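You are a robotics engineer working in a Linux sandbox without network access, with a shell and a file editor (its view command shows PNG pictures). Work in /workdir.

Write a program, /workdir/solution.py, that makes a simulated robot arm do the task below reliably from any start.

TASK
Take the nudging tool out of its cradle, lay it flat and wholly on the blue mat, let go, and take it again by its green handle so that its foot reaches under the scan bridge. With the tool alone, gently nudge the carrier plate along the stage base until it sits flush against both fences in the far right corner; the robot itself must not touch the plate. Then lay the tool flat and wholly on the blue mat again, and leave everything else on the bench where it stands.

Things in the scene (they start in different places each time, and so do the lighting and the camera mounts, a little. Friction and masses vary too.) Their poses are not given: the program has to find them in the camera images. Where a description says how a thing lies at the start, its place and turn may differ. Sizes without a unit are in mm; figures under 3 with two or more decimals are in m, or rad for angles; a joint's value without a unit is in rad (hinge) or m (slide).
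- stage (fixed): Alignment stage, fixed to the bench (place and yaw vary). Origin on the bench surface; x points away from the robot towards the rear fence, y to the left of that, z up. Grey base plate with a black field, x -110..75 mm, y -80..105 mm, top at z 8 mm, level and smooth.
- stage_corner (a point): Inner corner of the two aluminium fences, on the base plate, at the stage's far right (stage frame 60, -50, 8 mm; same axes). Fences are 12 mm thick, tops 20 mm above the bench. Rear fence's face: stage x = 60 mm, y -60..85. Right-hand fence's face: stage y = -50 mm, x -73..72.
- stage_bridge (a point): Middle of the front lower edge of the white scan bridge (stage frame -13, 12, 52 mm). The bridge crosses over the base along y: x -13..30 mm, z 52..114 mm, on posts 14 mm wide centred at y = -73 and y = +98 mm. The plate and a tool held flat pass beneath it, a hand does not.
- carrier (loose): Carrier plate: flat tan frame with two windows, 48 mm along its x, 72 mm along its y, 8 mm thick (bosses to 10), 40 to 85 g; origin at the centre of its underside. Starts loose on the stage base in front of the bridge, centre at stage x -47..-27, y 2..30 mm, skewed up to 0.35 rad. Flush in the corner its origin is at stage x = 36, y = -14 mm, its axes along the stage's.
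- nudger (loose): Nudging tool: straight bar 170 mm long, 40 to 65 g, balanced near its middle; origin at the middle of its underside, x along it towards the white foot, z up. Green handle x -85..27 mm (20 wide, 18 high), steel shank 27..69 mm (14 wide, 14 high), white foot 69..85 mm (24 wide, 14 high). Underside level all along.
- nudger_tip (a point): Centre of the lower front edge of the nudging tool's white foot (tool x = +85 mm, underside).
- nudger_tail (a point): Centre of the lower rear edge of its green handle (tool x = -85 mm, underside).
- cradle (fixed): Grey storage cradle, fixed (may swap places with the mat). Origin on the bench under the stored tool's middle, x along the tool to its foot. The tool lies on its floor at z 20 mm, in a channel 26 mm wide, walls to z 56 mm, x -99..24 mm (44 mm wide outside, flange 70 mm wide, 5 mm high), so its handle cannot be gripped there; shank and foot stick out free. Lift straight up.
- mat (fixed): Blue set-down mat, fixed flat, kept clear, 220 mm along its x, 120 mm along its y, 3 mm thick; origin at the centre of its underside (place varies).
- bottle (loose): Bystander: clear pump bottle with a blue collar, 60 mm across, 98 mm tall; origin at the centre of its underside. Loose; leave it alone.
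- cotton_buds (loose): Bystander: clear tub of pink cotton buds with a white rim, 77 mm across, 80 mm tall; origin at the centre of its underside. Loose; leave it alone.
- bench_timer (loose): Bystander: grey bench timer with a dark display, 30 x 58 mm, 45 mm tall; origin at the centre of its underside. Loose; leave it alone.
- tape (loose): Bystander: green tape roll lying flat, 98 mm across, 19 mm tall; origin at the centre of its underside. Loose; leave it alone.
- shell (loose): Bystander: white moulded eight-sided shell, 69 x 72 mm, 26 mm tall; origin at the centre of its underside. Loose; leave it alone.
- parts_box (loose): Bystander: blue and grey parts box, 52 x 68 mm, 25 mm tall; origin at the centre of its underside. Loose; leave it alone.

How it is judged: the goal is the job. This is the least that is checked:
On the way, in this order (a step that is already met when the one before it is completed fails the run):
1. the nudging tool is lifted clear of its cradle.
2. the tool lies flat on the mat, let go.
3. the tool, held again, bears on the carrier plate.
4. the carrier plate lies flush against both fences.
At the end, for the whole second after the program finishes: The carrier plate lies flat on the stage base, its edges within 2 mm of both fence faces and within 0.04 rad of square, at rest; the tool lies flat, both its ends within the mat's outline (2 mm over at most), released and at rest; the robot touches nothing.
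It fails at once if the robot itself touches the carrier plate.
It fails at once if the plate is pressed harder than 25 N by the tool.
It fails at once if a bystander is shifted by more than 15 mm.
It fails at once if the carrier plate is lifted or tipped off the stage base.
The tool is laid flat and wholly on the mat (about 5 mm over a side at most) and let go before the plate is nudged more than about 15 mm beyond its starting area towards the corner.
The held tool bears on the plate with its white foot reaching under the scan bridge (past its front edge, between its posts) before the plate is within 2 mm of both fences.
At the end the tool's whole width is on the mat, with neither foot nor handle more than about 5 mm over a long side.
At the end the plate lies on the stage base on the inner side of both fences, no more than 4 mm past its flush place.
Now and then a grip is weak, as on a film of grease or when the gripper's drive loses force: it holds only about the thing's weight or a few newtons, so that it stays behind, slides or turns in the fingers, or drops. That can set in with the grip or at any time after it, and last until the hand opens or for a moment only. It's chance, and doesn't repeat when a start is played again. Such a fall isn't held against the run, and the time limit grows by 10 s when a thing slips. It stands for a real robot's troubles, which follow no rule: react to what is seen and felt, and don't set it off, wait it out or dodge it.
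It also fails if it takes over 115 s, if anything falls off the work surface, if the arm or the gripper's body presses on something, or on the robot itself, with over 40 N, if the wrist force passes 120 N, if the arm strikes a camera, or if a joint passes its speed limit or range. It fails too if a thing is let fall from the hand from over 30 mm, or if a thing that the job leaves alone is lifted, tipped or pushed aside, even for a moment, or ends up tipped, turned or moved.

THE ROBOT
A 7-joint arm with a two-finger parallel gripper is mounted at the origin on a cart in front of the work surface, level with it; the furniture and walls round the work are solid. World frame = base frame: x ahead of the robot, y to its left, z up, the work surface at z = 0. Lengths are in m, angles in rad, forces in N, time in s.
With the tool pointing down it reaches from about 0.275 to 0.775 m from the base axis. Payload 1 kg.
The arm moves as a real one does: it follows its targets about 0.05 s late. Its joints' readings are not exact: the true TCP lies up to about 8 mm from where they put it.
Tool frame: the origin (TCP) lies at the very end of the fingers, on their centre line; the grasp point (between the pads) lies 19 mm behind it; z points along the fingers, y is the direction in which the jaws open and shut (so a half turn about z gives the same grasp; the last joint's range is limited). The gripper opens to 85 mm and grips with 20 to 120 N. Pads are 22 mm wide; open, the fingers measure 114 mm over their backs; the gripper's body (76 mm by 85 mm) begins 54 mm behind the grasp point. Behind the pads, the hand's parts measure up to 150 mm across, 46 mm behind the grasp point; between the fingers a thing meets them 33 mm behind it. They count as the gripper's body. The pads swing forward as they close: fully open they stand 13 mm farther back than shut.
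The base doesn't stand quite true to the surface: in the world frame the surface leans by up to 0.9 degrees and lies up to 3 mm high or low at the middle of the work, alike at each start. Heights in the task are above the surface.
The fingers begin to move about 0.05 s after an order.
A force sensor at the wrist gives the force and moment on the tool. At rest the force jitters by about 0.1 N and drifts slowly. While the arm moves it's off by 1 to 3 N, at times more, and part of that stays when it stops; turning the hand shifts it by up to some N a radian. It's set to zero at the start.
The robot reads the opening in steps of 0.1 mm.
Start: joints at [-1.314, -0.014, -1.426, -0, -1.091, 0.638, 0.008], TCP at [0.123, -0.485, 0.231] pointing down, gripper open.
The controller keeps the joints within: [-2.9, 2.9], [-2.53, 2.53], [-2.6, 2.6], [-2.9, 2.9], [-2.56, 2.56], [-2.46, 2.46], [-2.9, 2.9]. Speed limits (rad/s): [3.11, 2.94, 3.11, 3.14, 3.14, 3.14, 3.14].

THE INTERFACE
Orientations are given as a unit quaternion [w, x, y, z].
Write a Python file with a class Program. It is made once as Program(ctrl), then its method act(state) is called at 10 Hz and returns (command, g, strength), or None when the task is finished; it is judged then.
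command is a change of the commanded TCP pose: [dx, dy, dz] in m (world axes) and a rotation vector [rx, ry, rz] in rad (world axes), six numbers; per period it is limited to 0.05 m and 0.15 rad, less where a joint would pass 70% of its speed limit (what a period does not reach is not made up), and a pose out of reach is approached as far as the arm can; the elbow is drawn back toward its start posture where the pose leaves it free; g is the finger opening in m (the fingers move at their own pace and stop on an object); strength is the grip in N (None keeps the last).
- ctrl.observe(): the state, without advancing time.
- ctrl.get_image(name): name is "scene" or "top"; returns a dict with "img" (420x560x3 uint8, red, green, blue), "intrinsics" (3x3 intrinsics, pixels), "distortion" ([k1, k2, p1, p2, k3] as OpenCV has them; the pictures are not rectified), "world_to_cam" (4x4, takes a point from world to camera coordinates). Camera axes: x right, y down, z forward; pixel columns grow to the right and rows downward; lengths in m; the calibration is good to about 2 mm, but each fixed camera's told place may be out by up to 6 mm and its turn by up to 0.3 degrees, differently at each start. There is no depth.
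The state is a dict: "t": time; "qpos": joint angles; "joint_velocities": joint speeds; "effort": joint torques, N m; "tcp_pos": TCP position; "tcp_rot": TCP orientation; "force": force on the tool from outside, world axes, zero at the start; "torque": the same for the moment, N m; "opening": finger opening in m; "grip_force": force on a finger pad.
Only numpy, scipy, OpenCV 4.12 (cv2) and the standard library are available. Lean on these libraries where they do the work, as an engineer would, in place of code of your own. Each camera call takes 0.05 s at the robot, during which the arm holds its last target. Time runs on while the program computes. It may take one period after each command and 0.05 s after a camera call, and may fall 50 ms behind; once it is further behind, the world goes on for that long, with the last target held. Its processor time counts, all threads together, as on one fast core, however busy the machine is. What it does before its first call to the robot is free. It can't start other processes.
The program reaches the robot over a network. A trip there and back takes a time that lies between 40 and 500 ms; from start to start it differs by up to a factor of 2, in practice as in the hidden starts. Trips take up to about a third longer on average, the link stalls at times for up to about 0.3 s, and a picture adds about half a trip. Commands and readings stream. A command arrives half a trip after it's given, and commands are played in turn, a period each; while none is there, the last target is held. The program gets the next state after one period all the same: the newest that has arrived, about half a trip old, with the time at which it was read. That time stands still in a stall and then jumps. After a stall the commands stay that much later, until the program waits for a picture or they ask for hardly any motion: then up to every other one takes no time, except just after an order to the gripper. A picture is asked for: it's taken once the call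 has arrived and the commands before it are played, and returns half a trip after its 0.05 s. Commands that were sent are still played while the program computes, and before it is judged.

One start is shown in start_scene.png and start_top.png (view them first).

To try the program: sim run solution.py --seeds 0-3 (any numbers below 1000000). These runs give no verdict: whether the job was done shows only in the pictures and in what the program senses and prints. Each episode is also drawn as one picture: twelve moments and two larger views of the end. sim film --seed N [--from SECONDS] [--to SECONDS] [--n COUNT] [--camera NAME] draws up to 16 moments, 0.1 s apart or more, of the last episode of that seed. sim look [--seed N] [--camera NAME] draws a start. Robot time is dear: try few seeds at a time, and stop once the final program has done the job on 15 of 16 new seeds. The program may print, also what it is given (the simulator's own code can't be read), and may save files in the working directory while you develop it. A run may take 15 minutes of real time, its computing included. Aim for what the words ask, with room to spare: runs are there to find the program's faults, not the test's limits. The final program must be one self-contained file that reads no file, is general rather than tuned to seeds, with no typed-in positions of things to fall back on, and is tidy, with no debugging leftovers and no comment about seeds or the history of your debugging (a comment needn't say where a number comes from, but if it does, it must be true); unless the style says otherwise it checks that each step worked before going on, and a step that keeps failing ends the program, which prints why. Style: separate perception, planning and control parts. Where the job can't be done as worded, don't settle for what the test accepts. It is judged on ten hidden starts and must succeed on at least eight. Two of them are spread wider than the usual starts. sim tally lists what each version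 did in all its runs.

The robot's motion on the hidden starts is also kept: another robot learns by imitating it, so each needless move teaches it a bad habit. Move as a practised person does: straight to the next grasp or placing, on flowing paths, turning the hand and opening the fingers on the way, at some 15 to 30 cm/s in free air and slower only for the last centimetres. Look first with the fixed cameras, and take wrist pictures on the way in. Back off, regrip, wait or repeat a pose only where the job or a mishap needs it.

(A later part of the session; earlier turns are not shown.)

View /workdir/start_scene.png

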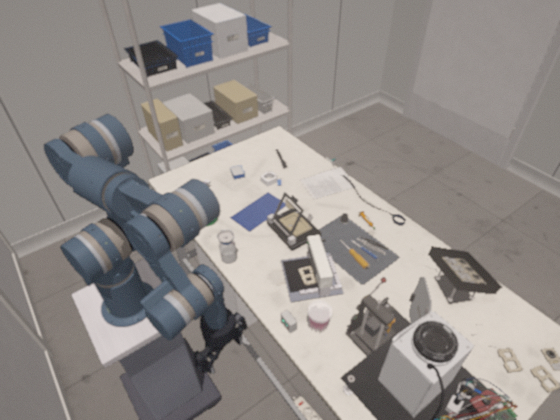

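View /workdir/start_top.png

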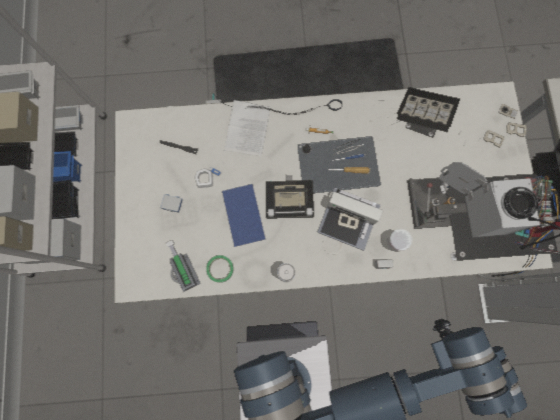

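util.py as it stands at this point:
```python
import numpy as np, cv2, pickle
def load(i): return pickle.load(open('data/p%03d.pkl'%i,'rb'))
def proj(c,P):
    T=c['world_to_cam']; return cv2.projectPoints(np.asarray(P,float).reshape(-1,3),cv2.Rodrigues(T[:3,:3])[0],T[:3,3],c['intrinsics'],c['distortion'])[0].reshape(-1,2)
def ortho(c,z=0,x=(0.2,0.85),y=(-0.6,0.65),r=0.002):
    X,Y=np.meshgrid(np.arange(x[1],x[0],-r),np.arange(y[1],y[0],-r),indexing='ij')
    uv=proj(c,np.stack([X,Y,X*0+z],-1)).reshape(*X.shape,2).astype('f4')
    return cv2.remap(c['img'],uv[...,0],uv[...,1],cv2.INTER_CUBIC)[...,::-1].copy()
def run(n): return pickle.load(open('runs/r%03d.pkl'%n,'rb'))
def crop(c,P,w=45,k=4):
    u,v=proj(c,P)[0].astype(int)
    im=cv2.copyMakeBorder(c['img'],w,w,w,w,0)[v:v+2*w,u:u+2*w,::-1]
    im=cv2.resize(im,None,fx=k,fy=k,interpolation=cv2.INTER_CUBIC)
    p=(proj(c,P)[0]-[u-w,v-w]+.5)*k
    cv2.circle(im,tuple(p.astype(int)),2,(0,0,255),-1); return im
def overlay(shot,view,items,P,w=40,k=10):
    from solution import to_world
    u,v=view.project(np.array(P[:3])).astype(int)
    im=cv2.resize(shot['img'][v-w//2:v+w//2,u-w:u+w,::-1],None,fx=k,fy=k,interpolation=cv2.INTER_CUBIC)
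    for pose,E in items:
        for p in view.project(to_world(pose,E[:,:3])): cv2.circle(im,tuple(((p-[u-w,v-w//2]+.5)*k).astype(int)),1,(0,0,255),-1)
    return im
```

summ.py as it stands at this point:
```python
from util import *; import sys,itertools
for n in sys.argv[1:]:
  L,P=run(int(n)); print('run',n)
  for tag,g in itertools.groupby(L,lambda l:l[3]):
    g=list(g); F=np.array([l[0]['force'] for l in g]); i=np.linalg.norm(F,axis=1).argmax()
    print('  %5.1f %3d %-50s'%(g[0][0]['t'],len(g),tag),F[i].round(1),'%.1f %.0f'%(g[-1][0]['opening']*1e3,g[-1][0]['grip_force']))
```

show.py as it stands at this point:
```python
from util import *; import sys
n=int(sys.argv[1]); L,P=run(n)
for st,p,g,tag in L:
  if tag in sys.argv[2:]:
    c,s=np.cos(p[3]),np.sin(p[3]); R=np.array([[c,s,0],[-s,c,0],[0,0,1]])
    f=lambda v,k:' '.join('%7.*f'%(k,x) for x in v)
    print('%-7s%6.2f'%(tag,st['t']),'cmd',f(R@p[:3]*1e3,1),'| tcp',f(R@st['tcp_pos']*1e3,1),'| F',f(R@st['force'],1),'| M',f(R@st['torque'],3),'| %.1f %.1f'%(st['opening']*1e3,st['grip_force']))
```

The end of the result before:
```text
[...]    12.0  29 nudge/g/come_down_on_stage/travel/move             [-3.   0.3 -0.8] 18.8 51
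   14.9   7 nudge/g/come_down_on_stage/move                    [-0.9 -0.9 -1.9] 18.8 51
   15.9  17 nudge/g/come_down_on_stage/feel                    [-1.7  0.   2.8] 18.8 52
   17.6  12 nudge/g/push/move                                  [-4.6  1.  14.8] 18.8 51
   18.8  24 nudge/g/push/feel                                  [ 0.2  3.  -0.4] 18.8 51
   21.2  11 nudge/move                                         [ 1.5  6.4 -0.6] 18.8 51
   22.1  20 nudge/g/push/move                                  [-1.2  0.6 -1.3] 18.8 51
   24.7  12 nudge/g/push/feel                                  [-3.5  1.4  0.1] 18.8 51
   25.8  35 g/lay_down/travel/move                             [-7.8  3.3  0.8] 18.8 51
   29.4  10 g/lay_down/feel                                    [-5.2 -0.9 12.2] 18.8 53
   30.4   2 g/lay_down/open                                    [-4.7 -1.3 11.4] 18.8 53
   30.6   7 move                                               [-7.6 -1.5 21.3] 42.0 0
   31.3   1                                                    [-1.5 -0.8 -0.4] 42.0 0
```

```bash
cd /workdir; cat > show.py <<'E'
from util import *; import sys
n=int(sys.argv[1]); L,P=run(n)
for st,p,g,tag in L:
  if float(sys.argv[2])<=st['t']<=float(sys.argv[3]):
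    c,s=np.cos(p[3]),np.sin(p[3]); R=np.array([[c,s,0],[-s,c,0],[0,0,1]])
    f=lambda v,k:' '.join('%6.*f'%(k,x) for x in v)
    print('%-12s%6.2f'%(tag[-12:],st['t']),'c',f(R@p[:3]*1e3,1),'|',f(R@st['tcp_pos']*1e3,1),'|F',f(R@st['force'],1),'|M',f(R@st['torque'],2),'| %.1f %.0f'%(st['opening']*1e3,st['grip_force']))
E
python3 summ.py 5 | head -18; python3 show.py 5 16 21; echo; python3 show.py 4 16.6 18.6; echo; python3 show.py 4 29 31.3
```

```text
run 5
    0.0  43 pick_up/take_from_cradle/travel/move               [-1.5  0.8 -2.5] 48.0 0
    5.3   8 pick_up/take_from_cradle/close_on/close            [-1.   4.   3.8] 12.9 40
    6.2   7 pick_up/take_from_cradle/move                      [1.9 2.  5.7] 12.9 39
    6.8  18 g/lay_down/travel/move                             [ 0.3  2.6 -1.4] 12.9 39
    9.1  10 g/lay_down/feel                                    [-1.6 -0.  10.1] 12.9 41
   10.1   2 g/lay_down/open                                    [-2.7 -0.8 14. ] 12.9 41
   10.3   9 change_grip/move                                   [-3.3 -1.4 21.1] 42.0 0
   11.2   7 change_grip/close_on/close                         [-0.2  1.4  1.2] 18.5 52
   12.3  36 nudge/g/come_down_on_stage/travel/move             [-0.3  2.8 -0.8] 19.5 21
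   15.9   6 nudge/g/come_down_on_stage/move                    [ 0.2  0.7 -1.9] 19.5 21
   17.0  24 nudge/g/come_down_on_stage/feel                    [-0.1  1.1  2.4] 19.5 22
   19.4   8 nudge/g/push/move                                  [0.1 1.1 2.5] 19.5 21
   20.2  26 nudge/g/push/feel                                  [-0.1  1.2  0.3] 19.5 21
   22.8  11 nudge/move                                         [-0.3  1.7 -0.2] 19.5 21
   23.9  27 nudge/g/push/move                                  [ 0.6  1.1 -1.1] 19.5 21
   27.0  26 nudge/g/push/feel                                  [0.2 1.2 0.1] 19.5 21
   29.6  11 nudge/move                                         [ 0.3  1.6 -0.7] 19.5 21
n_stage/move 16.48 c  465.2  -65.3   44.1 |  458.4  -59.6   46.2 |F   -0.1    0.8   -0.3 |M   0.00   0.20   0.01 | 19.5 21
n_stage/move 16.57 c  470.5  -69.7   41.8 |  458.4  -59.6   46.2 |F    0.0    0.9   -0.3 |M   0.01   0.20   0.02 | 19.5 21
n_stage/move 16.68 c  473.1  -71.9   37.8 |  458.4  -59.6   46.2 |F   -0.3    1.0   -0.3 |M   0.02   0.23   0.00 | 19.5 21
n_stage/move 16.77 c  473.3  -72.0   33.7 |  459.3  -60.3   45.7 |F   -0.2    1.1   -0.1 |M   0.02   0.21   0.02 | 19.5 21
n_stage/move 16.89 c  473.3  -72.0   30.9 |  464.2  -64.6   43.5 |F    0.2    1.0   -0.3 |M   0.01   0.23   0.02 | 19.5 21
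n_stage/feel 16.99 c  473.3  -72.0   30.1 |  470.4  -69.9   41.8 |F   -0.2    0.5    0.5 |M  -0.01   0.18   0.01 | 19.5 21
n_stage/feel 17.06 c  473.3  -72.0   29.3 |  473.4  -72.2   39.9 |F    0.1    0.4   -0.3 |M  -0.01   0.17   0.01 | 19.5 21
n_stage/feel 17.19 c  473.3  -72.0   28.5 |  474.3  -73.0   36.1 |F   -0.1    1.2   -0.6 |M   0.00   0.19   0.02 | 19.5 21
n_stage/feel 17.28 c  473.3  -72.0   27.7 |  475.3  -73.2   34.8 |F    0.4    0.6   -0.2 |M   0.01   0.17   0.02 | 19.5 21
n_stage/feel 17.36 c  473.3  -72.0   26.9 |  474.8  -73.0   33.0 |F    0.2    0.4   -1.0 |M  -0.00   0.20   0.02 | 19.5 21
n_stage/feel 17.49 c  473.3  -72.0   26.5 |  473.8  -72.9   31.0 |F    0.2    0.8   -0.4 |M   0.02   0.21   0.01 | 19.5 21
n_stage/feel 17.58 c  473.3  -72.0   25.7 |  473.8  -72.9   30.1 |F    0.0    0.9   -0.4 |M   0.01   0.20   0.01 | 19.5 21
n_stage/feel 17.69 c  473.3  -72.0   24.9 |  473.6  -72.9   29.0 |F   -0.0    1.1   -0.4 |M   0.01   0.21   0.02 | 19.5 21
n_stage/feel 17.78 c  473.3  -72.0   24.1 |  473.5  -72.8   28.0 |F   -0.0    1.0   -0.4 |M   0.01   0.21   0.02 | 19.5 21
n_stage/feel 17.88 c  473.3  -72.0   23.3 |  473.3  -72.8   27.2 |F    0.1    1.0   -0.1 |M   0.01   0.21   0.02 | 19.5 21
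n_stage/feel 17.99 c  473.3  -72.0   22.5 |  473.4  -72.8   26.7 |F   -0.0    0.9   -0.3 |M  -0.00   0.19   0.01 | 19.5 21
n_stage/feel 18.08 c  473.3  -72.0   21.7 |  473.4  -72.8   25.9 |F    0.1    0.8   -0.3 |M  -0.00   0.21   0.02 | 19.5 21
n_stage/feel 18.17 c  473.3  -72.0   20.9 |  473.4  -72.6   25.1 |F   -0.1    0.8   -0.2 |M   0.01   0.19   0.02 | 19.5 21
n_stage/feel 18.27 c  473.3  -72.0   20.1 |  473.4  -72.4   24.2 |F    0.1    0.8   -0.2 |M   0.00   0.20   0.02 | 19.5 21
n_stage/feel 18.38 c  473.3  -72.0   19.3 |  473.4  -72.4   23.4 |F    0.1    0.7   -0.1 |M   0.01   0.20   0.01 | 19.5 21
n_stage/feel 18.48 c  473.3  -72.0   18.5 |  473.4  -72.3   22.5 |F   -0.2    0.7   -0.2 |M   0.01   0.20   0.01 | 19.5 21
n_stage/feel 18.58 c  473.3  -72.0   17.7 |  473.4  -72.3   21.8 |F   -0.2    0.8   -0.3 |M   0.01   0.21   0.02 | 19.5 21
n_stage/feel 18.68 c  473.3  -72.0   16.9 |  473.5  -72.3   21.0 |F    0.1    0.6   -0.2 |M   0.00   0.18   0.00 | 19.5 21
n_stage/feel 18.78 c  473.3  -72.0   16.1 |  473.5  -72.3   20.2 |F   -0.4    0.9    0.0 |M   0.01   0.19   0.02 | 19.5 21
n_stage/feel 18.88 c  473.3  -72.0   15.3 |  473.5  -72.3   19.4 |F   -0.1    0.7    0.1 |M   0.01   0.18  -0.00 | 19.5 21
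n_stage/feel 18.97 c  473.3  -72.0   14.5 |  473.5  -72.3   18.7 |F   -0.2    0.7    0.6 |M   0.02   0.18   0.02 | 19.5 21
n_stage/feel 19.09 c  473.3  -72.0   13.7 |  473.5  -72.3   17.8 |F   -0.3    0.6    0.5 |M   0.01   0.19  -0.00 | 19.5 21
n_stage/feel 19.18 c  473.3  -72.0   12.9 |  473.5  -72.3   17.0 |F   -0.6    0.5    0.6 |M  -0.01   0.20   0.01 | 19.5 21
n_stage/feel 19.24 c  473.3  -72.0   16.6 |  473.5  -72.3   16.6 |F   -0.4    1.0    2.4 |M   0.04   0.16   0.02 | 19.5 22
/g/push/move 19.38 c  474.3  -72.8   18.9 |  473.7  -72.2   15.6 |F   -0.2    1.1    2.5 |M   0.08   0.14   0.03 | 19.5 21
/g/push/move 19.43 c  474.6  -77.1   19.6 |  473.8  -72.3   15.2 |F   -0.2    1.1    2.5 |M   0.09   0.12   0.04 | 19.5 21
/g/push/move 19.57 c  474.6  -81.5   19.6 |  473.7  -72.3   14.0 |F   -0.0    1.2    2.4 |M   0.07   0.07   0.03 | 19.5 21
/g/push/move 19.68 c  474.5  -86.0   19.6 |  473.6  -72.2   13.8 |F   -0.1    0.8    1.6 |M   0.02   0.09   0.02 | 19.5 21
/g/push/move 19.78 c  474.5  -90.4   19.6 |  472.1  -71.9   13.6 |F    0.8    0.1    0.7 |M  -0.01   0.11  -0.00 | 19.5 21
/g/push/move 19.88 c  474.5  -94.9   19.6 |  471.7  -73.1   15.0 |F    0.1    1.3   -0.6 |M   0.03   0.22   0.02 | 19.5 21
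/g/push/move 19.98 c  474.4  -99.3   19.6 |  473.6  -78.8   18.1 |F   -0.7    0.5   -0.2 |M  -0.00   0.20   0.01 | 19.5 21
/g/push/move 20.07 c  474.4 -102.3   19.6 |  474.3  -83.5   19.9 |F   -0.7    0.3    0.0 |M  -0.01   0.20   0.01 | 19.5 21
/g/push/feel 20.16 c  474.4 -102.7   19.6 |  474.6  -88.1   21.3 |F   -0.4    1.1    0.3 |M   0.01   0.21   0.01 | 19.5 21
/g/push/feel 20.29 c  474.4 -103.1   19.6 |  474.7  -94.3   21.7 |F    0.0    1.1   -0.4 |M  -0.00   0.20   0.00 | 19.5 21
/g/push/feel 20.38 c  474.4 -103.5   19.6 |  474.6  -98.1   21.2 |F    0.2    0.7   -0.2 |M   0.01   0.20   0.03 | 19.5 21
/g/push/feel 20.48 c  474.4 -103.9   19.6 |  474.4 -101.6   20.5 |F    0.2    0.6   -0.7 |M   0.00   0.19   0.01 | 19.5 21
/g/push/feel 20.59 c  474.4 -104.3   19.6 |  474.4 -103.4   20.2 |F    0.1    0.5   -0.3 |M  -0.00   0.20   0.01 | 19.5 21
/g/push/feel 20.66 c  474.4 -104.7   19.6 |  474.4 -103.3   20.2 |F   -0.0    0.6   -0.2 |M   0.00   0.20   0.01 | 19.5 21
/g/push/feel 20.79 c  474.4 -105.1   19.6 |  474.5 -103.4   20.2 |F   -0.1    0.9   -0.0 |M   0.01   0.20   0.01 | 19.5 21
/g/push/feel 20.86 c  474.4 -105.5   19.6 |  474.5 -103.7   20.2 |F   -0.0    0.6   -0.3 |M   0.00   0.20   0.01 | 19.5 21
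/g/push/feel 20.97 c  474.4 -105.9   19.6 |  474.6 -104.3   20.2 |F    0.0    0.8   -0.4 |M   0.02   0.20   0.01 | 19.5 21

n_stage/feel 16.60 c  509.7   78.8   21.1 |  510.0   78.4   24.5 |F   -0.7   -0.7   -0.6 |M  -0.00   0.23  -0.00 | 18.8 51
n_stage/feel 16.71 c  509.7   78.8   20.3 |  510.0   78.4   23.5 |F   -0.8   -0.4   -0.6 |M   0.00   0.23  -0.00 | 18.8 51
n_stage/feel 16.79 c  509.7   78.8   19.5 |  509.9   78.4   22.8 |F   -0.7   -0.6   -0.8 |M  -0.01   0.23  -0.00 | 18.8 51
n_stage/feel 16.90 c  509.7   78.8   18.7 |  509.9   78.4   21.9 |F   -0.4   -0.4   -0.6 |M   0.00   0.23   0.00 | 18.8 51
n_stage/feel 17.01 c  509.7   78.8   17.9 |  509.9   78.5   21.0 |F   -0.4   -0.7   -0.6 |M  -0.02   0.22  -0.01 | 18.8 51
n_stage/feel 17.12 c  509.7   78.8   17.1 |  509.8   78.5   20.1 |F   -0.6   -0.4   -0.3 |M   0.00   0.23   0.00 | 18.8 51
n_stage/feel 17.19 c  509.7   78.8   16.3 |  509.9   78.5   19.5 |F   -0.5   -0.6   -0.6 |M  -0.01   0.23   0.01 | 18.8 51
n_stage/feel 17.31 c  509.7   78.8   15.5 |  509.9   78.5   18.6 |F   -1.0   -0.8   -0.1 |M  -0.01   0.16   0.00 | 18.8 51
n_stage/feel 17.42 c  509.7   78.8   14.7 |  510.2   78.7   18.0 |F   -1.2   -0.8    1.3 |M  -0.02  -0.00  -0.01 | 18.8 51
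n_stage/feel 17.50 c  509.7   78.8   17.5 |  510.5   78.7   17.5 |F   -1.5   -0.8    2.8 |M  -0.01  -0.14  -0.02 | 18.8 52
/g/push/move 17.61 c  510.4   78.3   19.8 |  510.8   78.8   16.9 |F   -4.4   -1.0   11.3 |M  -0.04  -0.29  -0.02 | 18.8 53
/g/push/move 17.71 c  511.0   74.4   20.5 |  511.4   79.0   16.9 |F   -4.5   -1.3   14.8 |M  -0.07  -0.32  -0.06 | 18.8 53
/g/push/move 17.82 c  511.3   70.2   20.5 |  511.4   79.0   16.9 |F   -4.2   -1.2   14.4 |M  -0.06  -0.34  -0.04 | 18.8 53
/g/push/move 17.92 c  511.6   66.1   20.5 |  511.4   79.0   16.9 |F   -2.8    0.5   13.2 |M   0.15  -0.56   0.02 | 18.8 53
/g/push/move 18.01 c  511.8   61.9   20.5 |  511.7   76.9   16.9 |F   -1.6    3.1   12.8 |M   0.70  -0.79   0.28 | 18.8 53
/g/push/move 18.11 c  512.1   57.8   20.5 |  512.1   72.4   16.9 |F   -0.9    0.5    5.6 |M   0.25  -0.57   0.12 | 18.8 52
/g/push/move 18.19 c  512.3   53.6   20.5 |  512.4   68.6   17.0 |F   -0.9   -0.1    3.8 |M   0.27  -0.45   0.18 | 18.8 52
/g/push/move 18.29 c  512.6   49.5   20.5 |  512.3   64.3   17.5 |F    0.2    0.5    2.8 |M   0.18  -0.35   0.15 | 18.8 51
/g/push/move 18.38 c  512.8   45.3   20.5 |  511.8   60.3   18.4 |F   -0.4    0.4    1.2 |M   0.09   0.01   0.06 | 18.8 51
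/g/push/move 18.50 c  513.1   41.2   20.5 |  512.2   54.6   19.9 |F   -0.8   -0.7   -0.9 |M   0.02   0.21   0.03 | 18.8 51

/travel/move 29.04 c  604.3   41.7   38.9 |  589.7   31.0  135.2 |F   -0.2   -0.1    0.7 |M   0.02   0.18   0.00 | 18.8 51
/travel/move 29.14 c  604.3   41.7   27.8 |  600.2   37.8  121.0 |F    0.3   -0.7    0.4 |M   0.03   0.21   0.02 | 18.8 51
/travel/move 29.24 c  604.3   41.7   20.7 |  606.6   40.9  103.2 |F   -1.1   -1.3   -0.4 |M   0.02   0.20   0.01 | 18.8 51
/travel/move 29.33 c  604.3   41.7   17.1 |  608.0   41.5   83.5 |F   -0.3   -0.3    1.1 |M  -0.01   0.21  -0.00 | 18.8 51
ay_down/feel 29.44 c  604.3   41.7   16.3 |  604.5   41.5   55.5 |F   -1.2   -0.2   -0.2 |M  -0.01   0.28   0.01 | 18.8 51
ay_down/feel 29.52 c  604.3   41.7   15.5 |  602.4   41.5   38.3 |F   -2.0    1.3   -2.8 |M  -0.01   0.31   0.00 | 18.8 51
ay_down/feel 29.65 c  604.3   41.7   14.7 |  603.1   41.8   25.0 |F   -1.3   -0.2   -1.8 |M  -0.01   0.27   0.00 | 18.8 51
ay_down/feel 29.73 c  604.3   41.7   13.9 |  604.3   42.0   20.9 |F   -1.4   -0.2   -1.1 |M  -0.00   0.25   0.01 | 18.8 51
ay_down/feel 29.83 c  604.3   41.7   13.1 |  604.6   42.1   18.0 |F   -1.1   -0.2   -1.0 |M   0.01   0.26   0.01 | 18.8 51
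ay_down/feel 29.93 c  604.3   41.7   12.7 |  604.5   42.1   17.3 |F   -1.2   -0.3   -0.9 |M  -0.01   0.27   0.01 | 18.8 51
ay_down/feel 30.03 c  604.3   41.7   12.6 |  605.0   42.1   17.0 |F   -1.3   -0.6   -0.6 |M   0.00   0.25   0.01 | 18.8 51
ay_down/feel 30.12 c  604.3   41.7   11.8 |  604.8   41.8   16.1 |F   -1.5   -0.5   -0.3 |M   0.00   0.26   0.01 | 18.8 51
ay_down/feel 30.15 c  604.3   41.7   11.4 |  604.8   41.8   15.8 |F   -1.6   -0.6   -0.4 |M  -0.02   0.26   0.01 | 18.8 51
ay_down/feel 30.33 c  604.3   41.7   14.2 |  604.7   41.6   14.2 |F   -5.2   -0.2   12.2 |M   0.10   0.39   0.02 | 18.8 53
ay_down/open 30.44 c  604.3   41.7   14.2 |  604.8   41.5   14.2 |F   -3.7   -0.6    7.9 |M   0.05   0.40   0.02 | 18.8 52
ay_down/open 30.54 c  604.3   41.7   14.2 |  604.9   41.5   14.2 |F   -4.8   -0.7   11.4 |M   0.02   0.41   0.01 | 18.8 53
move         30.64 c  604.3   41.7   17.1 |  605.4   41.5   14.2 |F   -7.2   -0.7   19.0 |M   0.03   0.45   0.00 | 18.8 54
move         30.75 c  604.3   41.7   25.6 |  605.6   41.6   14.2 |F   -7.8   -0.6   21.3 |M   0.04   0.46   0.01 | 18.8 54
move         30.83 c  604.3   41.7   39.9 |  605.6   41.6   14.2 |F   -2.0   -0.3    9.0 |M   0.05   0.15   0.02 | 19.4 32
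move         30.95 c  604.3   41.7   58.5 |  605.4   41.5   14.0 |F   -1.2   -0.5    0.5 |M  -0.01   0.21   0.01 | 35.8 0
move         31.04 c  604.3   41.7   72.8 |  604.9   41.5   13.8 |F   -1.1   -0.5   -0.3 |M  -0.01   0.21   0.01 | 42.0 0
move         31.15 c  604.3   41.7   81.4 |  601.3   41.1   13.7 |F   -1.5   -0.4   -1.1 |M  -0.01   0.25   0.01 | 42.0 0
move         31.23 c  604.3   41.7   84.2 |  599.1   40.7   19.9 |F   -1.0    0.2   -1.6 |M  -0.01   0.27   0.01 | 42.0 0
```

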